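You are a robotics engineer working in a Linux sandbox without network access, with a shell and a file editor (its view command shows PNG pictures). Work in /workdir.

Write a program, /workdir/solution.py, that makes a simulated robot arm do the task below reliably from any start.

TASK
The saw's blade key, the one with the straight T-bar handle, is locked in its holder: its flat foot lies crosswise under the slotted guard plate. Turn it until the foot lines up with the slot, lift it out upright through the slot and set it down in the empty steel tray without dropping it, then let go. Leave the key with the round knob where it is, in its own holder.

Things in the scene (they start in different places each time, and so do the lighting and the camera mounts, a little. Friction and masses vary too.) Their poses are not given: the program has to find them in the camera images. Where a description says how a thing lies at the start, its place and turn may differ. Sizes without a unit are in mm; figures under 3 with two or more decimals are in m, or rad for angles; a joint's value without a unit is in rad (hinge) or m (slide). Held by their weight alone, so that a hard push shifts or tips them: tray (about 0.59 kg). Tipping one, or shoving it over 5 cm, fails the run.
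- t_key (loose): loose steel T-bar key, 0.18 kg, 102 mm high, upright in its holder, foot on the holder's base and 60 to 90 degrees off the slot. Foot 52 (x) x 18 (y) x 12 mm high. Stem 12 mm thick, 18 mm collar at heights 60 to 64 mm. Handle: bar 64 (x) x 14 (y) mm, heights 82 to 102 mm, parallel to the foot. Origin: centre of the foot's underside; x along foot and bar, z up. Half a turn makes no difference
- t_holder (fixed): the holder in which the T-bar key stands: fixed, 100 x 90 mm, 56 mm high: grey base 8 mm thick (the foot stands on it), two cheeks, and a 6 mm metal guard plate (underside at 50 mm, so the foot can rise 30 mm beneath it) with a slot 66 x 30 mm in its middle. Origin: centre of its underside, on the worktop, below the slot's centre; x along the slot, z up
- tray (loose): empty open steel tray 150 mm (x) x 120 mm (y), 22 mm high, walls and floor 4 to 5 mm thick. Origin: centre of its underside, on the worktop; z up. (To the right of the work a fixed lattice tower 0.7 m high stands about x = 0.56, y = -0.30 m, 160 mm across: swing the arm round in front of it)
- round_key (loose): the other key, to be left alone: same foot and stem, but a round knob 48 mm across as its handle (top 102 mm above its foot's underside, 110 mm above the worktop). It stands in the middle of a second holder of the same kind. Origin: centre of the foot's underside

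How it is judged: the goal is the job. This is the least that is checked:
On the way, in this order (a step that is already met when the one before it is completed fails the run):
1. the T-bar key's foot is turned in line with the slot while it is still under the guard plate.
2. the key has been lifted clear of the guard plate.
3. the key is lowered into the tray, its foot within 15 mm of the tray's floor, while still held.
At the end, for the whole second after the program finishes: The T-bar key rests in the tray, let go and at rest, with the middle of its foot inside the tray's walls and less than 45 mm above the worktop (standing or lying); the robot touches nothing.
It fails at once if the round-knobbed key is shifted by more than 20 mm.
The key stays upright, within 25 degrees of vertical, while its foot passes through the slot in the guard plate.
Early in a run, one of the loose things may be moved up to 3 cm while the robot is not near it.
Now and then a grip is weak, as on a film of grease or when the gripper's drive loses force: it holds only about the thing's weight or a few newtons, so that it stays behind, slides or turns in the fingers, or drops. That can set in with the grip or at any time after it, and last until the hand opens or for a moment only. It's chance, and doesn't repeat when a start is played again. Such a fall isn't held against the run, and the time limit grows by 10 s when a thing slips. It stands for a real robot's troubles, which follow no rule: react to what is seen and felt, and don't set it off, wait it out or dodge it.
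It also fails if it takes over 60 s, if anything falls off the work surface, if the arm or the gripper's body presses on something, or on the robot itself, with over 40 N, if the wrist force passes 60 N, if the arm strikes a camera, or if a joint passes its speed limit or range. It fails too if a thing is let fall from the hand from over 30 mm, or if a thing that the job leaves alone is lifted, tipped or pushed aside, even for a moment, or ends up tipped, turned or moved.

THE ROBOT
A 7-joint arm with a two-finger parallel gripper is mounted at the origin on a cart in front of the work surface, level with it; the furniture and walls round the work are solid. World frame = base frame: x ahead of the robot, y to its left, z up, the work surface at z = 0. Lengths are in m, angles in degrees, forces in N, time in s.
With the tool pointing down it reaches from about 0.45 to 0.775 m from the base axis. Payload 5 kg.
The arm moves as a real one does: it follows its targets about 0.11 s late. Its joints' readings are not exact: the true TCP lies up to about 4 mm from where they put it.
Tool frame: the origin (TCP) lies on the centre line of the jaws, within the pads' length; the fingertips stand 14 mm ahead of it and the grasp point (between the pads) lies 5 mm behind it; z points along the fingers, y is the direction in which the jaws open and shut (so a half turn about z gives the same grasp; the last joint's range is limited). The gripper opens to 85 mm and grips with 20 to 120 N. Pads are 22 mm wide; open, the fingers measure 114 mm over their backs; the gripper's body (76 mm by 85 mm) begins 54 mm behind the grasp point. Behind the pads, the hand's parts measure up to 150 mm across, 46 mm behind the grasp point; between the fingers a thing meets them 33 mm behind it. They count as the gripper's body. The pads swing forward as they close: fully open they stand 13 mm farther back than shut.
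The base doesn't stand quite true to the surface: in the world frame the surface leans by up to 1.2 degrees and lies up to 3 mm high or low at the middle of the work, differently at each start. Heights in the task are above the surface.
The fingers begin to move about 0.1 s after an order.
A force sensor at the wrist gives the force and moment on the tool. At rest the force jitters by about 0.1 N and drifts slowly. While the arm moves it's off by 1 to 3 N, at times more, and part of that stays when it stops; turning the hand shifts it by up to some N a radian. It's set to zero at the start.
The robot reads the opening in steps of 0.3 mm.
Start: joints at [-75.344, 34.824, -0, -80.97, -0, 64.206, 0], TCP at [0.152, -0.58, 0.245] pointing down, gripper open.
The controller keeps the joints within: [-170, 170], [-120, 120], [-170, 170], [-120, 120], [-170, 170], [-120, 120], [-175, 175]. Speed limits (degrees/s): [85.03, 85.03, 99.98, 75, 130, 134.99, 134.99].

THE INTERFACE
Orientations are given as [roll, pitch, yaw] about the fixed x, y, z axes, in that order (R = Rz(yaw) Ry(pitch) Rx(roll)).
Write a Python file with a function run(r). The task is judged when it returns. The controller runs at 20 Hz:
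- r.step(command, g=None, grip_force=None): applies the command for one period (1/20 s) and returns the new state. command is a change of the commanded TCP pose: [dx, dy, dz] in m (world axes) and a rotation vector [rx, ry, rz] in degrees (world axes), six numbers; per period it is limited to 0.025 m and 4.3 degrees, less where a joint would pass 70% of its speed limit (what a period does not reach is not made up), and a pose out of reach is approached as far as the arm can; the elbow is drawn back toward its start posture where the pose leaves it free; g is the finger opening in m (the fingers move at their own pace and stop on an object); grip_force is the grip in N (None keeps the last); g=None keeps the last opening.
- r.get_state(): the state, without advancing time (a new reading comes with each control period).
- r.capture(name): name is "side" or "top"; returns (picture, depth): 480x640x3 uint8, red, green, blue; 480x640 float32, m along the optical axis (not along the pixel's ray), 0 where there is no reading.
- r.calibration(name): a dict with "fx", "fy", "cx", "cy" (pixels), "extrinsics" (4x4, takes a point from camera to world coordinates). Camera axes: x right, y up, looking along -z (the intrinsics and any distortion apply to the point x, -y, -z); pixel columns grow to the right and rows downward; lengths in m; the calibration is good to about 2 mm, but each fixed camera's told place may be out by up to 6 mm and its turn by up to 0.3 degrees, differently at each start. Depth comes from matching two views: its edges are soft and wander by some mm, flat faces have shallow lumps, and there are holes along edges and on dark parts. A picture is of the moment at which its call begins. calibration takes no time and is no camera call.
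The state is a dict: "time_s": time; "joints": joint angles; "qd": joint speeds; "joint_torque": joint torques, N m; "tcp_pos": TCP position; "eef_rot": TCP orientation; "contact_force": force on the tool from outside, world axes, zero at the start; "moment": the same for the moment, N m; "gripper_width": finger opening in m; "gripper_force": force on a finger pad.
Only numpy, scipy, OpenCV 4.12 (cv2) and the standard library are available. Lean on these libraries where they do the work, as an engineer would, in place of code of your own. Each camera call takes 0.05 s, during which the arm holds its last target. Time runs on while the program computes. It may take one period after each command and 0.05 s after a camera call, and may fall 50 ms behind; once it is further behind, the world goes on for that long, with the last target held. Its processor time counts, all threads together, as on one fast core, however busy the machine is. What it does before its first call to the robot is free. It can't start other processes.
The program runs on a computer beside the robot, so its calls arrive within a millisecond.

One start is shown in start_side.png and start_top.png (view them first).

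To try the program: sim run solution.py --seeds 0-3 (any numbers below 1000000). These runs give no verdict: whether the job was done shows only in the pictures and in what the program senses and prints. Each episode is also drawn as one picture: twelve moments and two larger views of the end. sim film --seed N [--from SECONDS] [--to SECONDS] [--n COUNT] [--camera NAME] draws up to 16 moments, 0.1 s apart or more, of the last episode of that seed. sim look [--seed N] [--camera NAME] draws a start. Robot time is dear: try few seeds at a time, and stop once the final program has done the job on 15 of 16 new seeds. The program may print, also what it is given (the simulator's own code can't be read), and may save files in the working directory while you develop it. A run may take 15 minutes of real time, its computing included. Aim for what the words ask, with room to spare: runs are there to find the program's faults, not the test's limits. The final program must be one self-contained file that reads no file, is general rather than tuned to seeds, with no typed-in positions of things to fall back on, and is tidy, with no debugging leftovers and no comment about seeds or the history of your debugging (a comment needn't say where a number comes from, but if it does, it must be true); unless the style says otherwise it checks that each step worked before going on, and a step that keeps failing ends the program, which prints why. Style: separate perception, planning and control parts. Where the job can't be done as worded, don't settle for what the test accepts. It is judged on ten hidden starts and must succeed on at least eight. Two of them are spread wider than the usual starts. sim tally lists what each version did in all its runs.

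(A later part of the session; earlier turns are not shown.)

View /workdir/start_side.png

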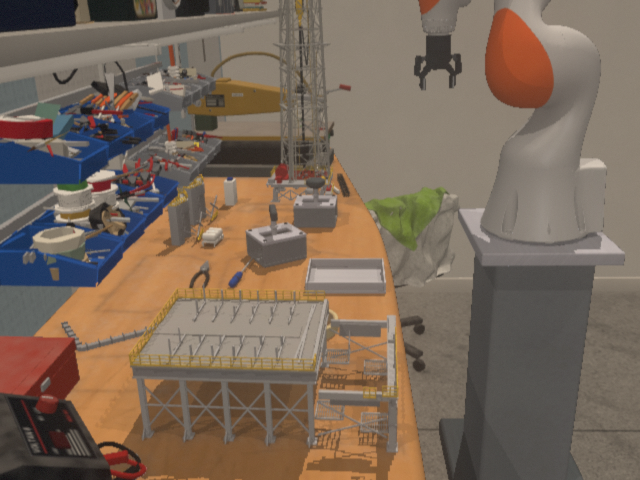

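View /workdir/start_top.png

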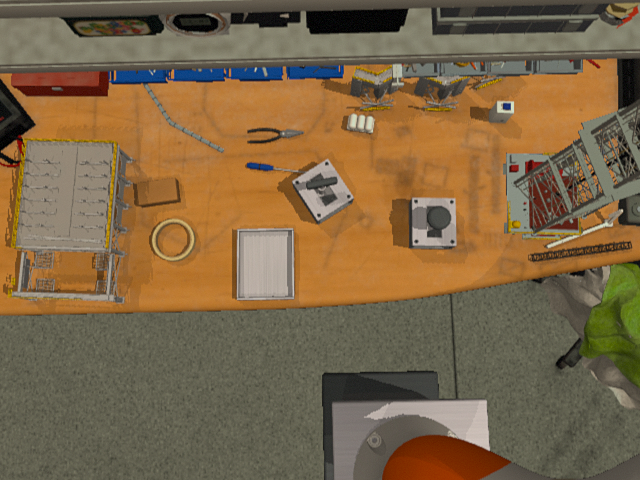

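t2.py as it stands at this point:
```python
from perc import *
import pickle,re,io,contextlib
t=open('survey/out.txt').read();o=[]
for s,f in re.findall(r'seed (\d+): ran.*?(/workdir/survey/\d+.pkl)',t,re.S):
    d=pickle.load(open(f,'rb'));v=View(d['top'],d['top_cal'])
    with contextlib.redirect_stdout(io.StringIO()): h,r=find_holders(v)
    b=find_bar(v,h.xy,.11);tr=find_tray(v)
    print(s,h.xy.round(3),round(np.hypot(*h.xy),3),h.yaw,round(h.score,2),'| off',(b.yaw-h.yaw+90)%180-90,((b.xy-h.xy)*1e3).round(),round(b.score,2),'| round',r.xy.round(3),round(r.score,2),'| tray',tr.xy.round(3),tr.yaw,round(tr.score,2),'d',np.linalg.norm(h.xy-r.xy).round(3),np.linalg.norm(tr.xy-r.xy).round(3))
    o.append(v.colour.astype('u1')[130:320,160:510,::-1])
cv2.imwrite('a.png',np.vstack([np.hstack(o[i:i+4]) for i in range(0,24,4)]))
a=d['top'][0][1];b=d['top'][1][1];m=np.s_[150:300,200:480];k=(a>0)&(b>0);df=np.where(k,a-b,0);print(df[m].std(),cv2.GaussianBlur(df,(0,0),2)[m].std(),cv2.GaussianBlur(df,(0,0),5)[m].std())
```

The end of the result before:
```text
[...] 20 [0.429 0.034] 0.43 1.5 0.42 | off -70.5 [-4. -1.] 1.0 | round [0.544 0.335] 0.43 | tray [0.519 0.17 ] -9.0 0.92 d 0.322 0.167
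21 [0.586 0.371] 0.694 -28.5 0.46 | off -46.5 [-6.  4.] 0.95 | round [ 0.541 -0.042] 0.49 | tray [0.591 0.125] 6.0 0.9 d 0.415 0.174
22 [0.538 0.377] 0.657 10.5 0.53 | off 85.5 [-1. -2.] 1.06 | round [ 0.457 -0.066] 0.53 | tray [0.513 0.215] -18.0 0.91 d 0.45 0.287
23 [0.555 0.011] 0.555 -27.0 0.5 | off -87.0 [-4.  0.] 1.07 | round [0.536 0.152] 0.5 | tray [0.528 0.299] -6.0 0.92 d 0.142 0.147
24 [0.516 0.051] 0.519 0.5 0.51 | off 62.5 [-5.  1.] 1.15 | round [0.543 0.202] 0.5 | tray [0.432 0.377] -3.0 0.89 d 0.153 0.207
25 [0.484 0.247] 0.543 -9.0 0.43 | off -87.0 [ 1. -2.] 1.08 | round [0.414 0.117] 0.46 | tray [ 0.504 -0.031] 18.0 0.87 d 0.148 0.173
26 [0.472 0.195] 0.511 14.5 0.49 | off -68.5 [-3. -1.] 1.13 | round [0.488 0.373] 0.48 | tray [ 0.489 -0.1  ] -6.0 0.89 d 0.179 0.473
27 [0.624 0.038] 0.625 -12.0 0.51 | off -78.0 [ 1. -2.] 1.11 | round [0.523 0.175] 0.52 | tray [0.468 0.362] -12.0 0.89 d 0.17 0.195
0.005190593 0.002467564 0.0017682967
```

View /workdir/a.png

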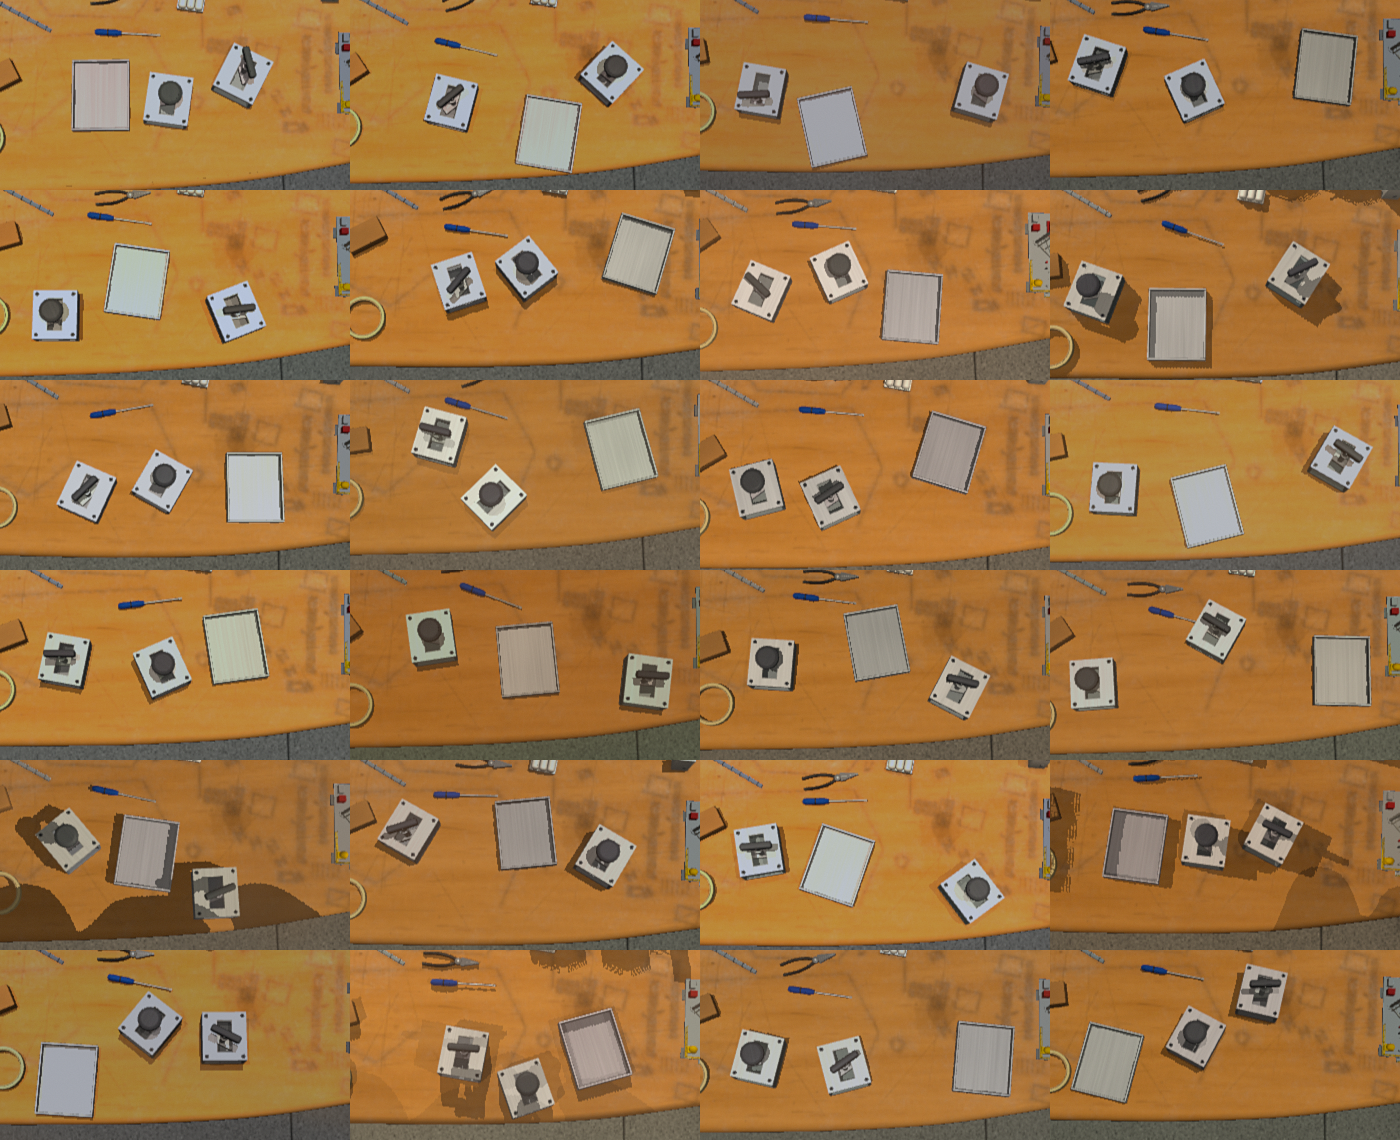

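```bash
cd /workdir; cat > solution.py <<'E'
"""Unlock the T-bar key, lift it out through the slot and set it down in the tray.

The top camera gives the places and angles of things. It is not true enough to
thread the foot through the slot, so the slot's middle is found by touching its
edges with the key's stem. After any mishap the arm stands back, looks where the
key is and goes on from there.

Lengths are in m, angles in degrees, forces in N.
"""
from dataclasses import dataclass

import cv2
import numpy as np
from scipy import ndimage, optimize
from scipy.spatial.transform import Rotation

cv2.setNumThreads(1)

# The things.
PLATE, PLATE_TOP, PLATE_MIDDLE, HOLDER_FLOOR = (0.100, 0.090), 0.056, 0.053, 0.008
SLOT, SCREW = (0.066, 0.030), (0.042, 0.037)
FOOT_PLAY = 0.030           # how far the foot can rise under the plate
TRAY, TRAY_TOP, TRAY_FLOOR = (0.150, 0.120), 0.022, 0.004
BAR, KEY_HEIGHT, STEM = (0.064, 0.014), 0.102, 0.012

# The part of the bench that is searched.
WORK_MIDDLE, WORK_HALF = np.array([0.53, 0.14]), np.array([0.22, 0.38])

# The robot.
PERIOD = 0.05
TOOL_LENGTH = 0.286         # wrist centre to TCP
WRIST_ROOM = 0.087          # radius of the wrist and a margin
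INNER_REACH = 0.425         # least distance of the wrist from the base axis
FINGERTIP = 0.014           # ahead of the TCP
UP = np.array([0.0, 0.0, 1.0])


class Setback(Exception):
    """A step did not work; it may be tried again after a fresh look."""


class KeyLost(Setback):
    """The key is no longer between the fingers."""


def unit(yaw):
    return np.array([np.cos(np.radians(yaw)), np.sin(np.radians(yaw))])


def bearing(xy):
    return np.degrees(np.arctan2(xy[1], xy[0]))


def nearest_half_turn(yaw, near):
    """The angle, equal to yaw but for half turns, that is closest to near."""
    return near + (yaw - near + 90) % 180 - 90


# ------------------------------------------------------------------ perception

@dataclass
class Place:
    xy: np.ndarray
    yaw: float
    score: float = 0.0

    def covers(self, xy, size, margin=0.0):
        """Whether xy lies in the rectangle of this size about the place."""
        offset = xy - self.xy
        return ((np.abs(offset @ unit(self.yaw)) < size[0] / 2 + margin)
                & (np.abs(offset @ unit(self.yaw + 90)) < size[1] / 2 + margin))


class View:
    """A few averaged top pictures, with each pixel's height above the worktop."""

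    def __init__(self, robot, frames, plane=None):
        shots = [robot.capture("top") for _ in range(frames)]
        self.cal = robot.calibration("top")
        self.camera = np.asarray(self.cal["extrinsics"])
        self.colour = np.mean([s[0] for s in shots], axis=0, dtype=np.float32)
        depths = np.array([s[1] for s in shots])
        readings = (depths > 0).sum(axis=0)
        depth = np.where(readings > 0, depths.sum(axis=0) / np.maximum(readings, 1), np.nan)
        v, u = np.indices(depth.shape)
        rays = np.dstack([(u - self.cal["cx"]) / self.cal["fx"],
                          (self.cal["cy"] - v) / self.cal["fy"], -np.ones(depth.shape)])
        points = (rays * depth[..., None]) @ self.camera[:3, :3].T + self.camera[:3, 3]
        self.xy = points[..., :2]
        self.plane = self._fit_worktop(points[::3, ::3]) if plane is None else plane
        self.height = (points[..., 2] - self.worktop(self.xy)).astype(np.float32)

    @staticmethod
    def _fit_worktop(points):
        inside = (np.abs(points[..., :2] - WORK_MIDDLE) < WORK_HALF).all(axis=-1)
        p = points[inside & (np.abs(points[..., 2]) < 0.03)]
        terms = np.c_[p[:, :2] - WORK_MIDDLE, np.ones(len(p))]
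        return optimize.least_squares(lambda c: terms @ c - p[:, 2], np.zeros(3),
                                      jac=lambda c: terms, loss="cauchy", f_scale=0.003).x

    def worktop(self, xy):
        return (xy - WORK_MIDDLE) @ self.plane[:2] + self.plane[2]

    def project(self, xy, height):
        point = np.concatenate([xy, (self.worktop(xy) + height)[..., None]], axis=-1)
        x, y, z = np.moveaxis((point - self.camera[:3, 3]) @ self.camera[:3, :3], -1, 0)
        return self.cal["cx"] - self.cal["fx"] * x / z, self.cal["cy"] + self.cal["fy"] * y / z


def grid(half, cell):
    nx, ny = np.ceil(np.broadcast_to(half, 2) / cell).astype(int)
    return cell * np.moveaxis(np.mgrid[-nx:nx + 1, -ny:ny + 1], 0, -1)


class Patch:
    """Part of a view, resampled true to scale for things at a given height."""

    def __init__(self, view, centre, half, height, cell):
        self.cell = cell
        self.xy = centre + grid(half, cell)
        u, v = np.float32(view.project(self.xy, height))
        self.colour = cv2.remap(view.colour, u, v, cv2.INTER_LINEAR)
        self.height = cv2.remap(view.height, u, v, cv2.INTER_NEAREST, borderValue=np.nan)

    def response(self, feature, model, radius, yaw=0.0):
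        cells = grid(radius, self.cell)
        kernel = model(cells @ unit(yaw), cells @ unit(yaw + 90))
        return cv2.filter2D(np.float32(feature), -1, np.float32(kernel),
                            borderType=cv2.BORDER_REPLICATE)

    def match(self, feature, model, radius, yaws):
        """The place and angle at which the model fits the feature map best."""
        places = []
        for yaw in yaws:
            scores = self.response(feature, model, radius, yaw)
            peak = np.unravel_index(scores.argmax(), scores.shape)
            places.append(Place(self.xy[peak], float(yaw), float(scores[peak])))
        return max(places, key=lambda place: place.score)


def box(x, y, size, grow=0.0):
    outside = np.maximum(np.abs(x) - size[0] / 2, np.abs(y) - size[1] / 2) - grow
    return np.clip(0.5 - outside / 0.002, 0, 1)


def disc(x, y, radius):
    return np.clip(0.5 - (np.hypot(x, y) - radius) / 0.002, 0, 1)


def contrast(inside, outside):
    """A kernel that gives the mean over one region less the mean over another."""
    return inside / inside.sum() - outside / outside.sum()


def block_model(x, y):
    return contrast(disc(x, y, 0.048), disc(x, y, 0.085) - disc(x, y, 0.060))


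def plate_model(x, y):
    plate = box(x, y, PLATE)
    edge = contrast(plate - box(x, y, PLATE, -0.004), box(x, y, PLATE, 0.004) - plate)
    x, y = np.abs(x) - SCREW[0], np.abs(y) - SCREW[1]
    screws = contrast(disc(x, y, 0.007) - disc(x, y, 0.004), disc(x, y, 0.003))
    return (edge + screws) / 2


def bar_model(x, y):
    return contrast(box(x, y, BAR), box(x, y, BAR, 0.006) - box(x, y, BAR))


def tray_model(x, y):
    return contrast(box(x, y, TRAY), box(x, y, TRAY, 0.012) - box(x, y, TRAY))


def greyness(colour):
    """0 on the wooden worktop, lit or shaded, and 1 on steel and plastic."""
    return np.clip(2.5 * (colour[..., 2] + 1) / (colour[..., 0] + 1) - 1, 0, 1)


def fit_plate(view, xy):
    """A guard plate near xy, by its bright outline and four dark screws."""
    patch = Patch(view, xy, 0.08, PLATE_TOP, 0.002)
    rough = patch.match(patch.colour[..., 2], plate_model, 0.072, np.arange(-90, 90, 4))
    patch = Patch(view, rough.xy, 0.075, PLATE_TOP, 0.001)
    blue = patch.colour[..., 2]
    return patch.match(blue / np.percentile(blue, 90), plate_model, 0.072,
                       rough.yaw + np.arange(-3, 3.1, 0.5))


def handle_breadth(view, holder):
    """Spread of the handle above a holder, in its narrowest direction."""
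    points = view.xy[(view.height > 0.088) & (view.height < 0.13)]
    points = points[holder.covers(points, PLATE, 0.012)]
    if len(points) < 20:
        raise Setback("a holder has no key in it")
    return np.sqrt(np.linalg.eigvalsh(np.cov(points.T))[0])


def find_holders(view):
    """The T-bar key's holder and the round key's holder."""
    patch = Patch(view, WORK_MIDDLE, WORK_HALF, PLATE_TOP, 0.003)
    raised = ndimage.binary_closing((patch.height > 0.04) & (patch.height < 0.13), iterations=3)
    scores = patch.response(raised, block_model, 0.09)
    peaks = (scores == ndimage.maximum_filter(scores, 25)) & (scores > 0.5)
    plates = sorted((fit_plate(view, xy) for xy in patch.xy[peaks]), key=lambda p: -p.score)
    holders = []
    for plate in plates:
        if plate.score > 0.27 and not any(h.covers(plate.xy, PLATE) for h in holders):
            holders.append(plate)
    if len(holders) < 2:
        raise Setback("the two holders were not both seen")
    return sorted(holders[:2], key=lambda holder: handle_breadth(view, holder))


def find_tray(view, centre=WORK_MIDDLE, half=WORK_HALF):
    """The tray: a low grey rectangle. None if too little of one shows."""
    patch = Patch(view, centre, half, 0.75 * TRAY_TOP, 0.003)
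    low_grey = greyness(patch.colour) * (np.abs(patch.height - 0.01) < 0.025)
    hidden = ~(patch.height < 0.2)
    tray = patch.match(np.where(hidden, 0.4, low_grey), tray_model, 0.115, np.arange(-90, 90, 3))
    return tray if tray.score > 0.6 else None


def find_shelf(view):
    """The x at which the shelf over the back of the bench begins, at wrist height."""
    offset = view.xy - WORK_MIDDLE
    overhead = ((view.height > 0.3) & (view.height < 0.65) & (offset[..., 0] > 0)
                & (np.abs(offset[..., 1]) < 0.25))
    return np.percentile(view.xy[overhead][:, 0], 2) if overhead.sum() > 500 else np.inf


def fit_bar(view, xy, top):
    """The dark bar of an upright key whose top is at this height."""
    patch = Patch(view, xy, 0.08, top - 0.006, 0.001)
    high = np.clip((np.nan_to_num(patch.height, nan=top - 0.025) - top + 0.04) / 0.03, 0, 1)
    light = patch.colour.max(axis=-1)
    dark = np.clip(1.5 - 2 * light / np.percentile(light, 80), 0, 1)
    return patch.match(dark + high, bar_model, 0.042, np.arange(-90, 90, 3))


@dataclass
class Key:
    """Where the key is to be gripped: across its bar if upright, else across its stem."""
    xy: np.ndarray
    yaw: float
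    height: float           # of the bar's top, or of the stem's centre line
    upright: bool


class Scene:
    """What is known of the bench."""

    def __init__(self, view):
        self.first_view = view
        self.holder, self.other_holder = find_holders(view)
        self.shelf_x = find_shelf(view)
        self.tray = find_tray(view)
        if self.tray is None:
            raise Setback("the tray was not seen")
        self.bias = np.zeros(2)     # robot coordinates less camera coordinates

    def in_robot(self, xy, height):
        """A seen point in robot coordinates. The worktop's mean level is known better
        than the camera's, so little of the measured level is kept."""
        level = self.first_view.worktop(xy) - 0.8 * self.first_view.plane[2]
        return np.r_[xy + self.bias, level + height]

    def update_tray(self, view):
        self.tray = find_tray(view, self.tray.xy, 0.15) or self.tray

    def find_key(self, view):
        top = HOLDER_FLOOR + KEY_HEIGHT
        bar = fit_bar(view, self.holder.xy, top)
        if bar.score > 0.7:
            return Key(bar.xy, bar.yaw, top, True)
        raise Setback("the key was not seen")

    def is_in_holder(self, key):
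        return (key.upright and key.height < PLATE_TOP + KEY_HEIGHT - 0.02
                and self.holder.covers(key.xy, PLATE))


# -------------------------------------------------------------------- planning
# A tool pose is [x, y, z, yaw, lean about x, lean about y]; with no lean it points down.

STANDBY_BEARING, STANDBY_HEIGHT = -35.0, 0.25   # clear of the tower and of the camera's view
BAR_GRIP_DEPTH = 0.014      # TCP below the bar's top
SAG_ROOM = 0.035            # more than the bar can slide down the pads and stay held
KNOB_BERTH = 0.095          # carried key to the round key


def orientation(pose):
    return (Rotation.from_rotvec([pose[4], pose[5], 0], degrees=True)
            * Rotation.from_euler("xz", [180, pose[3]], degrees=True))


def shifted(pose, offset):
    return pose + np.pad(offset, (0, 6 - len(offset)))


def lean_at(scene, xy):
    """The least lean that keeps the wrist off the shelf and within the arm's reach."""
    wrist = np.array([min(xy[0], scene.shelf_x - WRIST_ROOM), xy[1]])
    wrist *= max(1.0, INNER_REACH / np.linalg.norm(wrist))
    dx, dy = (wrist - xy) / TOOL_LENGTH
    return np.degrees([-dy, dx])


def tool_pose(scene, xy, height, yaw):
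    position = scene.in_robot(xy, height)
    return np.r_[position, yaw, lean_at(scene, position[:2])]


def swing(start, end):
    """Waypoints that pass in front of the tower: draw in, swing round, reach out."""
    first, last = bearing(start), bearing(end)
    shares = np.linspace(0, 1, 2 + int(abs(last - first) / 6))
    return [np.r_[INNER_REACH * unit(first + s * (last - first)), STANDBY_HEIGHT,
                  start[3] + s * (end[3] - start[3]), 0, 0] for s in shares] + [end]


def standby_pose(yaw):
    yaw = np.clip(yaw, STANDBY_BEARING - 120, STANDBY_BEARING + 120)
    return np.r_[INNER_REACH * unit(STANDBY_BEARING), STANDBY_HEIGHT, yaw, 0, 0]


def grip_yaw(key, final_yaw):
    """The half turn for the grip that leaves the last joint room to turn to final_yaw."""
    turn = nearest_half_turn(final_yaw, key.yaw) - key.yaw
    return nearest_half_turn(key.yaw, bearing(key.xy) - turn / 2)


def carry_route(scene, start, height):
    """Waypoints to above the tray that go round the other key, not over it."""
    end = tool_pose(scene, scene.tray.xy, height, nearest_half_turn(scene.tray.yaw, start[3]))
    knob = scene.other_holder.xy
    line = np.linspace(start[:2], end[:2], 50) - scene.bias
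    if np.linalg.norm(line - knob, axis=1).min() > KNOB_BERTH:
        return [end]
    along = (line[-1] - line[0]) / np.linalg.norm(line[-1] - line[0])
    aside = np.array([-along[1], along[0]])
    aside *= min((1, -1), key=lambda s: abs((knob + s * KNOB_BERTH * aside - WORK_MIDDLE)[0]))
    yaw = (start[3] + end[3]) / 2
    return [tool_pose(scene, knob + KNOB_BERTH * aside + s * along, height, yaw)
            for s in (-0.03, 0.03)] + [end]


def trajectory(waypoints, speed):
    """One pose per period through the waypoints, with rounded corners and speed changes."""
    waypoints = np.array(waypoints)
    steps = np.diff(waypoints, axis=0)
    swings = np.diff([bearing(w) for w in waypoints])
    reaches = np.diff(np.linalg.norm(waypoints[:, :2], axis=1))
    durations = np.max([np.linalg.norm(steps[:, :3], axis=1) / speed,
                        np.abs(reaches) / 0.17, np.abs(swings) / 45, np.abs(steps[:, 3]) / 65,
                        np.abs(steps[:, 3] - swings) / 75, np.abs(steps[:, 4:]).max(axis=1) / 20],
                       axis=0)
    times = np.r_[0, np.cumsum(durations + 1e-6)]
    blend = 7 if speed > 0.06 else 3
    clock = np.arange(1 - blend // 2, times[-1] / PERIOD + blend // 2 + 1) * PERIOD
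    poses = np.array([np.interp(clock, times, column) for column in waypoints.T]).T
    return ndimage.uniform_filter1d(poses, blend, axis=0, mode="nearest")


# --------------------------------------------------------------------- control

FREE_SPEED, CARRY_SPEED, NEAR_SPEED, FEEL_SPEED = 0.32, 0.18, 0.06, 0.015
LIGHT_GRIP, FIRM_GRIP = 20.0, 90.0
STEM_LEVER = 0.26           # wrist sensor to where the stem meets the plate
STEM_STIFFNESS = 5000.0     # N/m, of the held key against the plate
TOUCH = 1.2                 # sideways force that counts as a touch


class Arm:
    """Cartesian moves that watch the wrist force and the grip."""

    def __init__(self, robot):
        self.robot = robot
        self.state = robot.get_state()
        self.target = np.r_[self.state["tcp_pos"], self.state["eef_rot"][2], 0, 0]
        self.held_width = None
        self.tare()

    @property
    def position(self):
        return np.asarray(self.state["tcp_pos"])

    @property
    def width(self):
        return self.state["gripper_width"]

    def tare(self):
        self.zero_force = np.array(self.state["contact_force"])
        self.zero_moment = np.array(self.state["moment"])

    def force(self):
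        return self.state["contact_force"] - self.zero_force

    def side_force(self):
        """The level force on the key, taken from the moment, which is steadier in motion."""
        moment = self.state["moment"] - self.zero_moment
        return np.array([-moment[1], moment[0]]) / STEM_LEVER

    def step(self, pose, **hand):
        turn = (orientation(pose) * orientation(self.target).inv()).as_rotvec(degrees=True)
        self.state = self.robot.step([*(pose[:3] - self.target[:3]), *turn], **hand)
        self.target = pose
        if self.held_width is not None and self.width < self.held_width / 2:
            self.held_width = None
            raise KeyLost("the key slipped out of the fingers")

    def wait(self, seconds, **hand):
        for _ in range(round(seconds / PERIOD)):
            self.step(self.target, **hand)

    def recoil(self, offset):
        """Stop short: aim a little off where the tool is now, not where it was sent."""
        self.step(np.r_[self.position + offset, self.target[3:]])

    def give(self):
        """How far to give way in this period to a sideways push on the key."""
        push = self.side_force()
        size = np.linalg.norm(push)
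        return push / max(size, TOUCH) * min(0.3 * max(size - TOUCH, 0) / STEM_STIFFNESS, 0.001)

    def follow(self, waypoints, speed, limit=15.0, yielding=False):
        """Move through the waypoints; back off and give up if the force passes the limit."""
        given = np.zeros(2)
        for pose in trajectory([self.target, *waypoints], speed):
            if yielding:
                given += self.give()
            heading = shifted(pose, given)[:3] - self.position
            self.step(shifted(pose, given))
            if np.linalg.norm(self.force()) > limit:
                self.recoil(-0.004 * heading / max(np.linalg.norm(heading), 1e-6))
                raise Setback("the tool met something in its way")

    def move(self, offset, speed, **options):
        self.follow([shifted(self.target, offset)], speed, **options)

    def settle(self):
        """Come to rest at the target, making up any part of the move that was cut short."""
        goal = self.target
        for _ in range(3):
            self.wait(0.2)
            for _ in range(10):
                if np.abs(self.state["qd"]).max() < 0.5:
                    break
                self.wait(PERIOD)
            actual = Rotation.from_euler("xyz", self.state["eef_rot"], degrees=True)
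            slip = (actual * orientation(goal).inv()).as_rotvec(degrees=True)
            if np.linalg.norm(self.position - goal[:3]) < 0.0015 and np.linalg.norm(slip) < 0.5:
                return
            self.target = np.r_[self.position, goal[3:] + slip[[2, 0, 1]]]
            self.follow([goal], CARRY_SPEED)
        raise Setback("the arm did not reach its target")

    def feel_sideways(self, direction, reach):
        """Slide until the key touches something; the TCP's place at first touch."""
        for _ in range(int(reach / (FEEL_SPEED * PERIOD))):
            self.step(shifted(self.target, direction * FEEL_SPEED * PERIOD))
            push = -self.side_force() @ direction
            if push > TOUCH:
                contact = self.position[:2] - direction * push / STEM_STIFFNESS
                self.recoil(np.r_[-0.003 * direction, 0])
                return contact
        raise Setback("the slot's edge was not felt")

    def feel_down(self, reach, press=4.0):
        """Sink until something bears on the tool; whether it did within reach."""
        start = self.force()[2]
        for _ in range(int(reach / (FEEL_SPEED * PERIOD))):
            self.step(shifted(self.target, -UP * FEEL_SPEED * PERIOD))
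            if self.force()[2] - start > press:
                self.recoil(0.0003 * UP)
                return True
        return False

    def grip(self, widths):
        """Close lightly, giving way to the key, check what is held, then tighten."""
        self.step(self.target, g=0.0, grip_force=LIGHT_GRIP)
        recent = []
        for _ in range(30):
            self.step(shifted(self.target, self.give()))
            recent = recent[-3:] + [self.width]
            if self.width < widths[1] and len(recent) == 4 and np.ptp(recent) < 0.0005:
                break
        if not widths[0] < self.width < widths[1]:
            raise Setback(f"the fingers closed to {1000 * self.width:.0f} mm, not on the key")
        self.held_width = self.width
        self.wait(0.2, grip_force=FIRM_GRIP)

    def check_grip(self):
        if self.state["gripper_force"] < FIRM_GRIP / 2 or self.width > self.held_width + 0.002:
            raise Setback("the grip has gone slack")

    def open(self, width):
        self.held_width = None
        self.step(self.target, g=width)
        for _ in range(20):
            self.wait(PERIOD)
            if self.width > width - 0.003:
                break


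# ------------------------------------------------------------------------ task

ATTEMPTS = 5
BAR_OPENING = 0.07


class Job:
    """The steps of the job, each checked before the next."""

    def __init__(self, robot):
        self.robot = robot
        self.arm = Arm(robot)
        self.scene = None

    def look(self, frames=3):
        return View(self.robot, frames, self.scene and self.scene.first_view.plane)

    def stand_back(self):
        arm = self.arm
        clear = arm.target.copy()
        clear[2] = max(clear[2], 0.2)
        arm.follow([clear, *swing(clear, standby_pose(clear[3]))], FREE_SPEED, limit=30.0)
        arm.settle()

    def survey(self):
        view = self.look()
        if self.scene is None:
            self.scene = Scene(view)
        else:
            self.scene.update_tray(view)
        return self.scene.find_key(view)

    def grip_bar(self, key, final_yaw):
        arm = self.arm
        pose = tool_pose(self.scene, key.xy, key.height - BAR_GRIP_DEPTH, grip_yaw(key, final_yaw))
        arm.step(arm.target, g=BAR_OPENING)
        over = shifted(pose, 0.1 * UP)
        arm.follow([*swing(arm.target, over), shifted(pose, 0.045 * UP)], FREE_SPEED)
        arm.settle()
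        arm.tare()
        arm.follow([pose], NEAR_SPEED, limit=6.0)
        arm.wait(0.15)
        arm.grip((BAR[1] - 0.003, BAR[1] + 0.003))

    def find_slot_middle(self):
        """Touch both sides and one end of the slot with the stem; move to its middle."""
        arm = self.arm
        along, across = unit(arm.target[3]), unit(arm.target[3] + 90)
        length, breadth = np.subtract(SLOT, STEM)
        left = arm.feel_sideways(across, breadth + 0.006)
        arm.move(-0.01 * across, NEAR_SPEED)
        right = arm.feel_sideways(-across, breadth)
        if abs((left - right) @ across - breadth) > 0.003:
            raise Setback("the slot did not feel as wide as it is")
        arm.follow([np.r_[(left + right) / 2, arm.target[2:]]], NEAR_SPEED)
        if along @ (WORK_MIDDLE - arm.position[:2]) < 0:
            along = -along
        end = arm.feel_sideways(along, length / 2 + 0.02)
        arm.follow([np.r_[end - along * length / 2, arm.target[2:]]], NEAR_SPEED)
        arm.wait(0.15)

    def unlock(self, key):
        """Turn the key in line with the slot and draw it out along its own axis."""
        arm, scene = self.arm, self.scene
        self.grip_bar(key, scene.holder.yaw)
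        gripped = arm.target.copy()
        # The pads square the key up across the jaws; along them it stays as it stood.
        axis = orientation(gripped).inv().apply(UP) * [1, 0, 1]
        hover = 0.005
        arm.move(hover * UP, NEAR_SPEED, yielding=True)
        arm.check_grip()

        turned = arm.target.copy()
        turned[3] = nearest_half_turn(scene.holder.yaw, gripped[3])
        axis = orientation(turned).apply(axis / np.linalg.norm(axis))
        turned[:2] = (scene.holder.xy + scene.bias
                      + axis[:2] * (key.height - BAR_GRIP_DEPTH + hover - PLATE_MIDDLE))
        arm.follow([turned], NEAR_SPEED, yielding=True)
        arm.wait(0.15)
        arm.check_grip()

        self.find_slot_middle()
        arm.check_grip()
        # What the touches changed is the camera's error, less the part of it that
        # the grip carried along the bar.
        carried = np.outer(unit(turned[3]), unit(gripped[3]))
        scene.bias += np.linalg.lstsq(np.eye(2) - carried, (arm.target - turned)[:2], rcond=0.3)[0]
        scene.update_tray(self.look(1))

        arm.move((FOOT_PLAY - hover - 0.004) * axis, NEAR_SPEED, limit=8.0)
        arm.move(0.026 * axis, 0.025, limit=8.0, yielding=True)
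        arm.move((SAG_ROOM - 0.004) * axis, CARRY_SPEED)

    def set_down(self, hang):
        """Carry the key to the tray and let go once it bears on the floor.
        hang is how far the key reaches below the TCP."""
        arm, scene = self.arm, self.scene
        route = carry_route(scene, arm.target, PLATE_TOP + SAG_ROOM + hang)
        low = route[-1].copy()
        low[2] = scene.in_robot(scene.tray.xy, TRAY_FLOOR + SAG_ROOM + hang)[2]
        arm.follow([*route, low], CARRY_SPEED)
        arm.wait(0.15)
        if not arm.feel_down(SAG_ROOM + 0.015):
            raise Setback("the tray's floor was not felt")
        arm.wait(0.15)
        arm.open(0.05)

    def let_go_safely(self):
        """After a setback, put down whatever is still held before opening the hand."""
        arm = self.arm
        if arm.held_width is not None:
            try:
                arm.wait(0.2)
                arm.feel_down(arm.position[2])
            except KeyLost:
                pass
        arm.open(0.05)

    def run(self):
        placed = False
        for attempt in range(ATTEMPTS + 1):
            try:
                self.stand_back()
                key = self.survey()
                if placed and self.scene.tray.covers(key.xy, TRAY):
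                    print("The key rests in the tray.")
                    return
                placed = False
                if attempt == ATTEMPTS:
                    break
                self.unlock(key)
                self.set_down(KEY_HEIGHT - BAR_GRIP_DEPTH)
                placed = True
            except Setback as setback:
                print(f"{self.arm.state['time_s']:.1f} s: {setback}")
                self.let_go_safely()
        print("Giving up: the key could not be brought into the tray.")


def run(r):
    Job(r).run()
E
cat > harness.py <<'E'

# ======== development harness (appended to a copy of solution.py) ========
import pickle as _pk, sys as _sys, os as _os
class _Spy:
    def __init__(s,r): s.r=r; s.log=[]; s.views=[]; s.force_open=0; s.job=None; s.n={}; s.fired=False
    def get_state(s): return s.r.get_state()
    def calibration(s,n): return s.r.calibration(n)
    def capture(s,n):
        c=s.r.capture(n); s.views.append((s.r.get_state()['time_s'],c)); return c
    def step(s,c,**k):
        f=_sys._getframe(1); names=[]
        while f: names.append(f.f_code.co_name); f=f.f_back
        tag='/'.join(n for n in names[::-1] if n not in('run','step','<module>','_run0') and n in _NAMES)
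        k=_inject(s,tag,k)
        st=s.r.step(c,**k); s.log.append((tag,st)); return st
_NAMES=set(dir(Job))|set(dir(Arm))
def _inject(s,tag,k): return k
def run(r):
    s=_Spy(r); j=s.job=Job(s)
    try: j.run()
    finally:
        n='/workdir/logs/%d.pkl'%_os.getpid()
        sc=j.scene
        _pk.dump((s.log,s.views,r.calibration('top')),open(n,'wb'))
        last=None;o=[]
        for t,st in s.log:
            t=t.split('/')[0]
            if t!=last:o.append('%s@%.1f'%(t,st['time_s']));last=t
        print(n,' '.join(o))
        if sc: print('holder',sc.holder.xy.round(3),'bias',(sc.bias*1e3).round(1),'shelf',round(sc.shelf_x,3),'tray',sc.tray.xy.round(3),'moved',((sc.tray.xy-find_tray(sc.first_view).xy)*1e3).round())
E
mkdir -p logs; cat > dev.sh <<'E'
#!/bin/bash
# dev.sh seeds [extra.py]
cd /workdir; cat solution.py harness.py $2 > dev.py; sim run dev.py --seeds $1
E
chmod +x dev.sh; ./dev.sh 27; ./dev.sh 6
```

```text
seed 27: stopped at 5.43 s: the arm or the gripper's body pressed on something with over 40 N (arm wrist2 on rail_1_c5) (5.43 s, 0.47 s of it while the program computed)
  peaks (forces smoothed over 0.04 s; joint_speed as a share of its limit): {'wrist_N': 5.72, 'joint_speed': 0.46}
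seed 27 drawn, picture: /workdir/pics/film_30_27.png
1 run
seed 6: ran (31.34 s, 1.79 s of it while the program computed)
  peaks (forces smoothed over 0.04 s; joint_speed as a share of its limit): {'wrist_N': 49.17, 'joint_speed': 0.46}
  printed:
    25.4 s: the key was not seen
    26.4 s: the key was not seen
    27.3 s: the key was not seen
    28.3 s: the key was not seen
    29.4 s: the key was not seen
    Giving up: the key could not be brought into the tray.
    /workdir/logs/1367.pkl stand_back@0.1 unlock@3.2 set_down@17.9 stand_back@22.6 let_go_safely@25.8 stand_back@25.9 let_go_safely@26.7 stand_back@26.8 let_go_safely@27.7 stand_back@27.8 let_go_safely@28.8 stand_back@28.9 let_go_safely@29.8
    holder [0.51  0.362] bias [ 3.8 -0.6] shelf 0.685 tray [0.464 0.212] moved [24.  0.]
seed 6 drawn, picture: /workdir/pics/film_31_6.png
1 run
```

View /workdir/pics/film_30_27.png

View /workdir/pics/film_31_6.png

```bash
cd /workdir; cat > lg.py <<'E'
import pickle,numpy as np,sys
log,views,cal=pickle.load(open(sys.argv[1],'rb'))
np.set_printoptions(precision=1,suppress=True,linewidth=200)
if len(sys.argv)>2:
  a,b=map(float,sys.argv[2:4]);k=int(sys.argv[4]) if len(sys.argv)>4 else 1
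  for t,s in [x for x in log if a<=x[1]['time_s']<=b][::k]:
    print(f"{s['time_s']:.2f} {t[-40:]:40s}",s['tcp_pos']*1e3,round(s['eef_rot'][2],1),s['contact_force'],s['moment']/.26,round(s['gripper_width']*1e3,1),round(s['gripper_force'],1))
else:
  import itertools
  for t,g in itertools.groupby(log,lambda x:x[0]):
    g=[x[1] for x in g];s=g[-1]
    print(f"{g[0]['time_s']:.2f}-{s['time_s']:.2f} {t:50s}",s['tcp_pos']*1e3,round(s['eef_rot'][2],1),'maxF',round(max(np.linalg.norm(x['contact_force']) for x in g),1),round(s['gripper_width']*1e3,1),round(s['gripper_force']))
E
python3 lg.py logs/1367.pkl; ls logs
```

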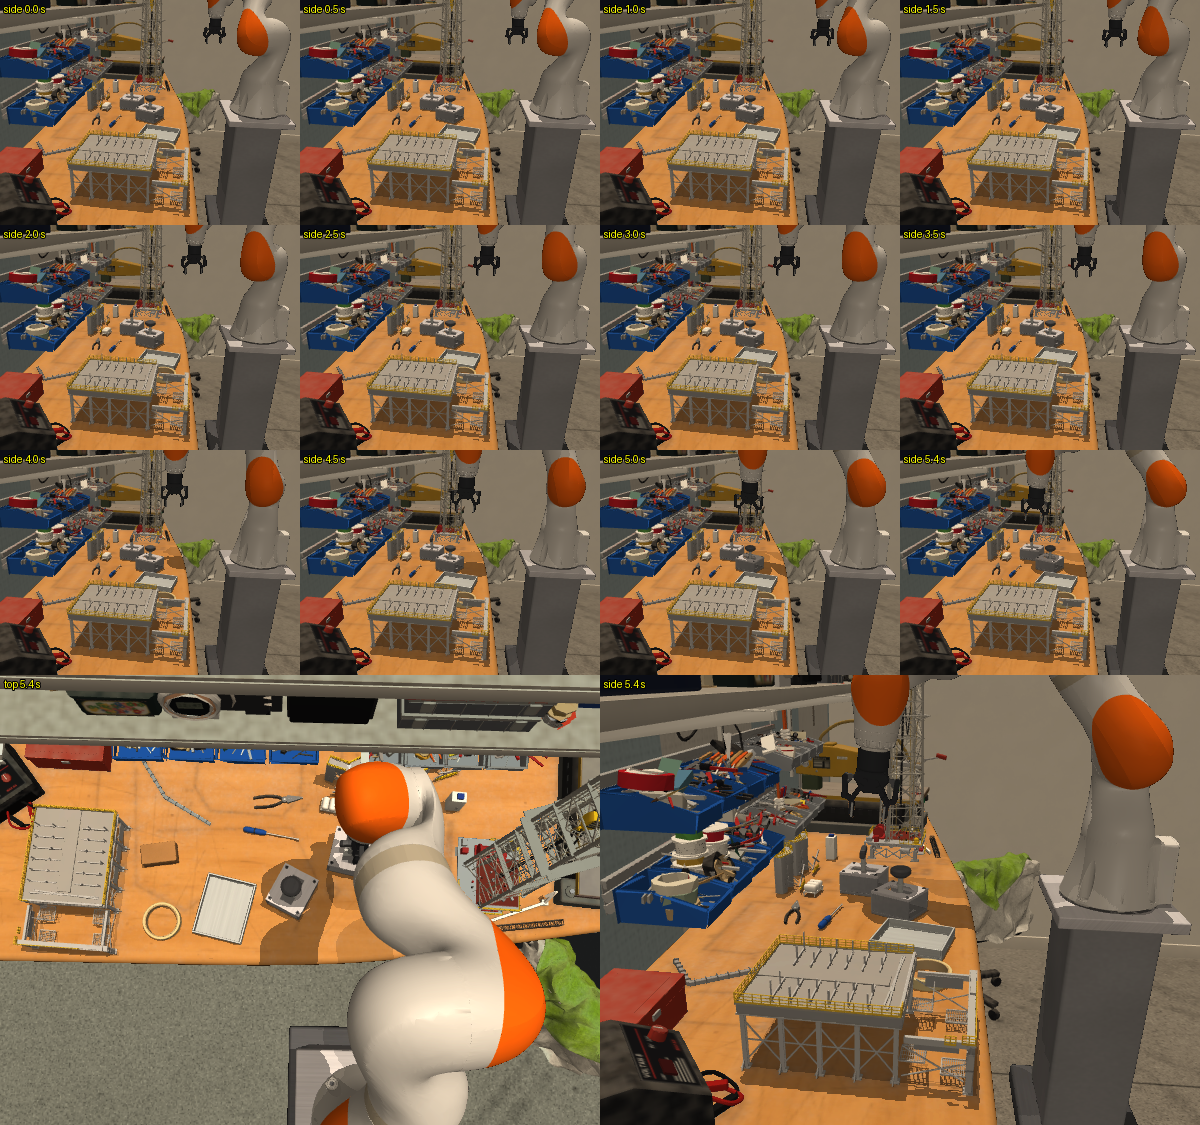

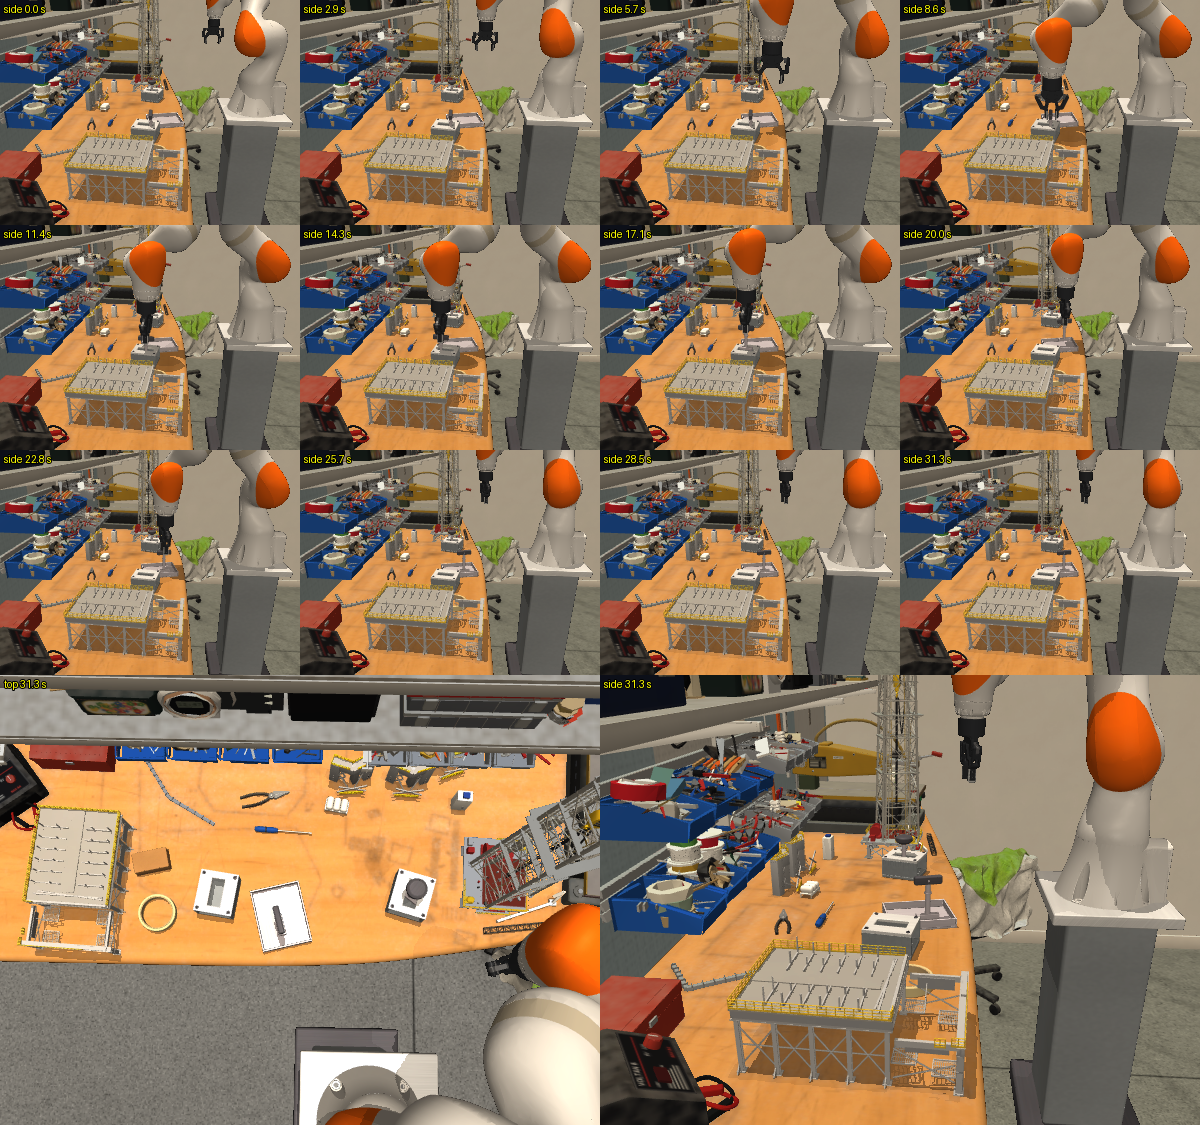

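```text
0.05-2.30 stand_back/follow                                  [ 345.4 -247.5  250. ] -75.3 maxF 2.7 85.5 0
2.35-2.55 stand_back/settle/wait                             [ 348.2 -243.8  250. ] -75.3 maxF 1.6 85.5 0
3.22-3.22 unlock/grip_bar                                    [ 348.2 -243.8  250. ] -75.3 maxF 0.1 85.5 0
3.27-6.47 unlock/grip_bar/follow                             [489.9 366.9 150.2] -84.0 maxF 3.2 70.0 0
6.52-7.17 unlock/grip_bar/settle/wait                        [490.  367.  143.7] -84.0 maxF 2.0 70.0 0
7.22-8.07 unlock/grip_bar/follow                             [489.9 366.9 100.1] -84.0 maxF 1.3 70.0 0
8.12-8.22 unlock/grip_bar/wait                               [490.  367.   98.7] -84.0 maxF 0.4 70.0 0
8.27-8.87 unlock/grip_bar/grip                               [490.  367.   98.7] -84.0 maxF 2.6 13.8 21
8.92-9.07 unlock/grip_bar/grip/wait                          [490.1 367.1  98.9] -84.0 maxF 4.7 12.6 89
9.12-9.27 unlock/move/follow                                 [489.9 366.9 101.4] -84.0 maxF 3.0 12.6 88
9.32-10.57 unlock/follow                                      [509.5 362.1 103.6] -10.6 maxF 3.0 12.6 88
10.62-10.72 unlock/wait                                        [510.  361.9 103.6] -8.6 maxF 2.4 12.6 88
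10.77-11.47 unlock/find_slot_middle/feel_sideways              [511.4 371.5 103.6] -8.5 maxF 6.0 12.6 88
11.52-11.52 unlock/find_slot_middle/feel_sideways/recoil       [511.4 371.7 103.5] -8.5 maxF 7.2 12.6 88
11.57-11.82 unlock/find_slot_middle/move/follow                [509.8 360.5 103.5] -8.5 maxF 2.3 12.6 88
11.87-12.32 unlock/find_slot_middle/feel_sideways              [508.6 352.7 103.5] -8.5 maxF 4.6 12.6 88
12.37-12.37 unlock/find_slot_middle/feel_sideways/recoil       [508.6 352.5 103.6] -8.5 maxF 6.0 12.6 88
12.42-12.62 unlock/find_slot_middle/follow                     [509.7 360.4 103.4] -8.5 maxF 2.6 12.6 88
12.67-14.77 unlock/find_slot_middle/feel_sideways              [540.3 357.4 103.5] -8.5 maxF 5.8 12.6 88
14.82-14.82 unlock/find_slot_middle/feel_sideways/recoil       [540.6 357.4 103.4] -8.5 maxF 7.1 12.6 88
14.87-15.37 unlock/find_slot_middle/follow                     [514.7 361.2 103.4] -8.5 maxF 2.8 12.6 88
15.42-15.52 unlock/find_slot_middle/wait                       [512.9 361.5 103.4] -8.5 maxF 2.6 12.6 88
15.71-17.81 unlock/move/follow                                 [512.9 361.5 178.5] -8.5 maxF 3.5 12.6 88
17.86-19.36 set_down/follow                                    [443.7 211.3 132.3] 15.0 maxF 4.3 12.6 88
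19.41-19.51 set_down/wait                                      [443.8 211.3 130.1] 15.0 maxF 3.0 12.6 88
19.56-22.01 set_down/feel_down                                 [444.3 211.5  94.3] 15.0 maxF 35.2 12.6 94
22.06-22.06 set_down/feel_down/recoil                          [444.5 211.6  94.2] 15.0 maxF 61.0 12.6 97
22.11-22.21 set_down/wait                                      [444.3 211.5  94.6] 15.0 maxF 19.1 12.6 89
22.26-22.26 set_down/open                                      [444.3 211.5  94.6] 15.0 maxF 4.0 12.6 89
22.31-22.56 set_down/open/wait                                 [444.3 211.5  94.6] 15.0 maxF 4.0 48.2 0
22.61-25.01 stand_back/follow                                  [ 351.1 -239.1  250. ] 15.0 maxF 5.1 49.9 0
25.06-25.36 stand_back/settle/wait                             [ 348.1 -243.8  250. ] 15.0 maxF 3.2 49.9 0
25.76-25.76 let_go_safely/open                                 [ 348.2 -243.8  250. ] 15.0 maxF 2.1 49.9 0
25.81-25.81 let_go_safely/open/wait                            [ 348.2 -243.8  250. ] 15.0 maxF 2.1 49.9 0
25.86-26.16 stand_back/follow                                  [ 348.2 -243.8  250. ] 15.0 maxF 2.2 49.9 0
26.21-26.36 stand_back/settle/wait                             [ 348.1 -243.8  250. ] 15.0 maxF 2.1 49.9 0
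26.73-26.73 let_go_safely/open                                 [ 348.2 -243.8  250. ] 15.0 maxF 2.1 49.9 0
26.78-26.78 let_go_safely/open/wait                            [ 348.2 -243.8  250. ] 15.0 maxF 2.2 49.9 0
26.83-27.13 stand_back/follow                                  [ 348.2 -243.7  250. ] 15.0 maxF 2.2 49.9 0
27.18-27.33 stand_back/settle/wait                             [ 348.1 -243.8  250. ] 15.0 maxF 2.1 49.9 0
27.74-27.74 let_go_safely/open                                 [ 348.2 -243.8  250. ] 15.0 maxF 2.1 49.9 0
27.79-27.79 let_go_safely/open/wait                            [ 348.2 -243.8  250. ] 15.0 maxF 2.2 49.9 0
27.84-28.14 stand_back/follow                                  [ 348.2 -243.8  250. ] 15.0 maxF 2.2 49.9 0
28.19-28.34 stand_back/settle/wait                             [ 348.2 -243.8  250. ] 15.0 maxF 2.2 49.9 0
28.75-28.75 let_go_safely/open                                 [ 348.1 -243.8  250. ] 15.0 maxF 2.1 49.9 0
28.80-28.80 let_go_safely/open/wait                            [ 348.2 -243.8  250. ] 15.0 maxF 2.1 49.9 0
28.85-29.15 stand_back/follow                                  [ 348.2 -243.8  250. ] 15.0 maxF 2.2 49.9 0
29.20-29.35 stand_back/settle/wait                             [ 348.2 -243.8  250. ] 15.0 maxF 2.2 49.9 0
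29.79-29.79 let_go_safely/open                                 [ 348.2 -243.8  250. ] 15.0 maxF 2.1 49.9 0
29.84-29.84 let_go_safely/open/wait                            [ 348.1 -243.8  250. ] 15.0 maxF 2.1 49.9 0
1367.pkl
```

```bash
cd /workdir; cat > t3.py <<'E'
from solution import *
import pickle,re
class Fake:
    def __init__(s,d): s.d=d; s.i=0
    def capture(s,n): s.i+=1; return s.d['top'][s.i%len(s.d['top'])]
    def calibration(s,n): return s.d['top_cal']
t=open('survey/out.txt').read()
F=dict(re.findall(r'seed (\d+): ran.*?(/workdir/survey/\d+.pkl)',t,re.S))
if __name__=='__main__':
  print([round(float(find_shelf(View(Fake(pickle.load(open(f,'rb'))),2))),3) for f in F.values()])
  v=View(Fake(pickle.load(open(F['27'],'rb'))),2);sc=Scene(v);k=sc.find_key(v)
  pose=tool_pose(sc,k.xy,.096,grip_yaw(k,sc.holder.yaw));s=standby_pose(-75.3)
  T=trajectory([s,*swing(s,shifted(pose,.1*UP)),shifted(pose,.045*UP)],.32)
  for i,p in enumerate(T):
    t=3.2+.05*(i+1)+.11
    if t>5.1: print(round(t,2),p.round(3),(p[:3]+orientation(p).apply([0,0,-TOOL_LENGTH])).round(3))
E
python3 t3.py
cat > exp2.py <<'E'
def _run(self):
    self.stand_back(); key=self.survey(); self.grip_bar(key,key.yaw); a=self.arm; base=a.target.copy()
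    for g,v in ((90,.004),(40,.004),(40,.008),(40,.012),(20,.012),(20,.02)):
        globals()['FEEL_SPEED']=v
        a.wait(.1,grip_force=g); a.move(.003*UP,.03,limit=99); a.wait(.3); n=len(self.robot.log)
        a.feel_down(.01); a.wait(.3)
        print(g,v,round((a.position-base[:3])[2]*1e3,2),[round(s['contact_force'][2],1) for t,s in self.robot.log[-10:]])
    n=len(self.robot.log)
    for i in range(20): a.step(shifted(a.target,-.00015*UP))
    print([round(s['contact_force'][2],1) for t,s in self.robot.log[n:]])
    a.open(.05)
Job.run=_run
E
./dev.sh 8 exp2.py | sed 's/np.float64//g'
```

```text
[0.68, 0.68, 0.685, 0.676, 0.68, 0.693, 0.686, 0.671, 0.673, 0.687, 0.675, 0.678, 0.679, 0.673, 0.674, 0.676, 0.67, 0.691, 0.679, 0.674, 0.67, 0.683, 0.676, 0.678]
5.11 [ 5.54e-01  3.20e-02  2.15e-01 -9.00e+01  0.00e+00 -4.39e+00] [0.532 0.032 0.5  ]
5.16 [ 5.620e-01  3.200e-02  2.130e-01 -9.000e+01  0.000e+00 -4.677e+00] [0.539 0.032 0.498]
5.21 [ 5.710e-01  3.300e-02  2.110e-01 -9.000e+01  0.000e+00 -4.965e+00] [0.546 0.033 0.496]
5.26 [ 5.790e-01  3.300e-02  2.080e-01 -9.000e+01  0.000e+00 -5.253e+00] [0.553 0.033 0.493]
5.31 [ 5.880e-01  3.400e-02  2.060e-01 -9.000e+01  0.000e+00 -5.541e+00] [0.56  0.034 0.491]
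5.36 [ 5.960e-01  3.400e-02  2.040e-01 -9.000e+01  0.000e+00 -5.829e+00] [0.567 0.034 0.488]
5.41 [ 6.040e-01  3.500e-02  2.000e-01 -9.000e+01  0.000e+00 -6.092e+00] [0.574 0.035 0.485]
5.46 [ 6.100e-01  3.500e-02  1.950e-01 -9.000e+01  0.000e+00 -6.314e+00] [0.579 0.035 0.479]
5.51 [ 6.160e-01  3.500e-02  1.880e-01 -9.000e+01  0.000e+00 -6.495e+00] [0.583 0.035 0.472]
5.56 [ 6.200e-01  3.600e-02  1.790e-01 -9.000e+01  0.000e+00 -6.634e+00] [0.587 0.036 0.463]
5.61 [ 6.230e-01  3.600e-02  1.700e-01 -9.000e+01  0.000e+00 -6.733e+00] [0.589 0.036 0.454]
5.66 [ 6.25e-01  3.60e-02  1.62e-01 -9.00e+01  0.00e+00 -6.79e+00] [0.591 0.036 0.446]
5.71 [ 6.250e-01  3.600e-02  1.540e-01 -9.000e+01  0.000e+00 -6.807e+00] [0.591 0.036 0.438]
5.76 [ 6.250e-01  3.600e-02  1.470e-01 -9.000e+01  0.000e+00 -6.807e+00] [0.591 0.036 0.431]
5.81 [ 6.250e-01  3.600e-02  1.430e-01 -9.000e+01  0.000e+00 -6.807e+00] [0.591 0.036 0.427]
5.86 [ 6.250e-01  3.600e-02  1.410e-01 -9.000e+01  0.000e+00 -6.807e+00] [0.591 0.036 0.425]
seed 8: stopped at 15.92 s: the force at the wrist passed 60 N (15.92 s, 0.47 s of it while the program computed)
  peaks (forces smoothed over 0.04 s; joint_speed as a share of its limit): {'wrist_N': 66.4, 'joint_speed': 0.44}
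  printed:
    90 0.004 0.4 [(-1.4), (-1.4), (4.0), (10.5), (-0.7), (-1.4), (-1.4), (-1.3), (-1.3), (-1.4)]
    40 0.004 0.46 [(-1.4), (-1.4), (3.1), (9.9), (-0.9), (-1.3), (-1.5), (-1.5), (-1.3), (-1.4)]
    40 0.008 0.26 [(-1.4), (0.2), (24.1), (35.1), (10.2), (0.5), (-1.4), (-1.5), (-1.4), (-1.4)]
    40 0.012 0.21 [(-1.7), (-1.0), (36.4), (53.9), (17.6), (3.6), (0.5), (0.1), (-0.1), (0.0)]
    20 0.012 0.44 [(-1.5), (-1.5), (8.4), (32.6), (6.4), (-1.5), (-1.6), (-1.5), (-1.6), (-1.6)]
seed 8 drawn, picture: /workdir/pics/film_32_8.png
1 run
```

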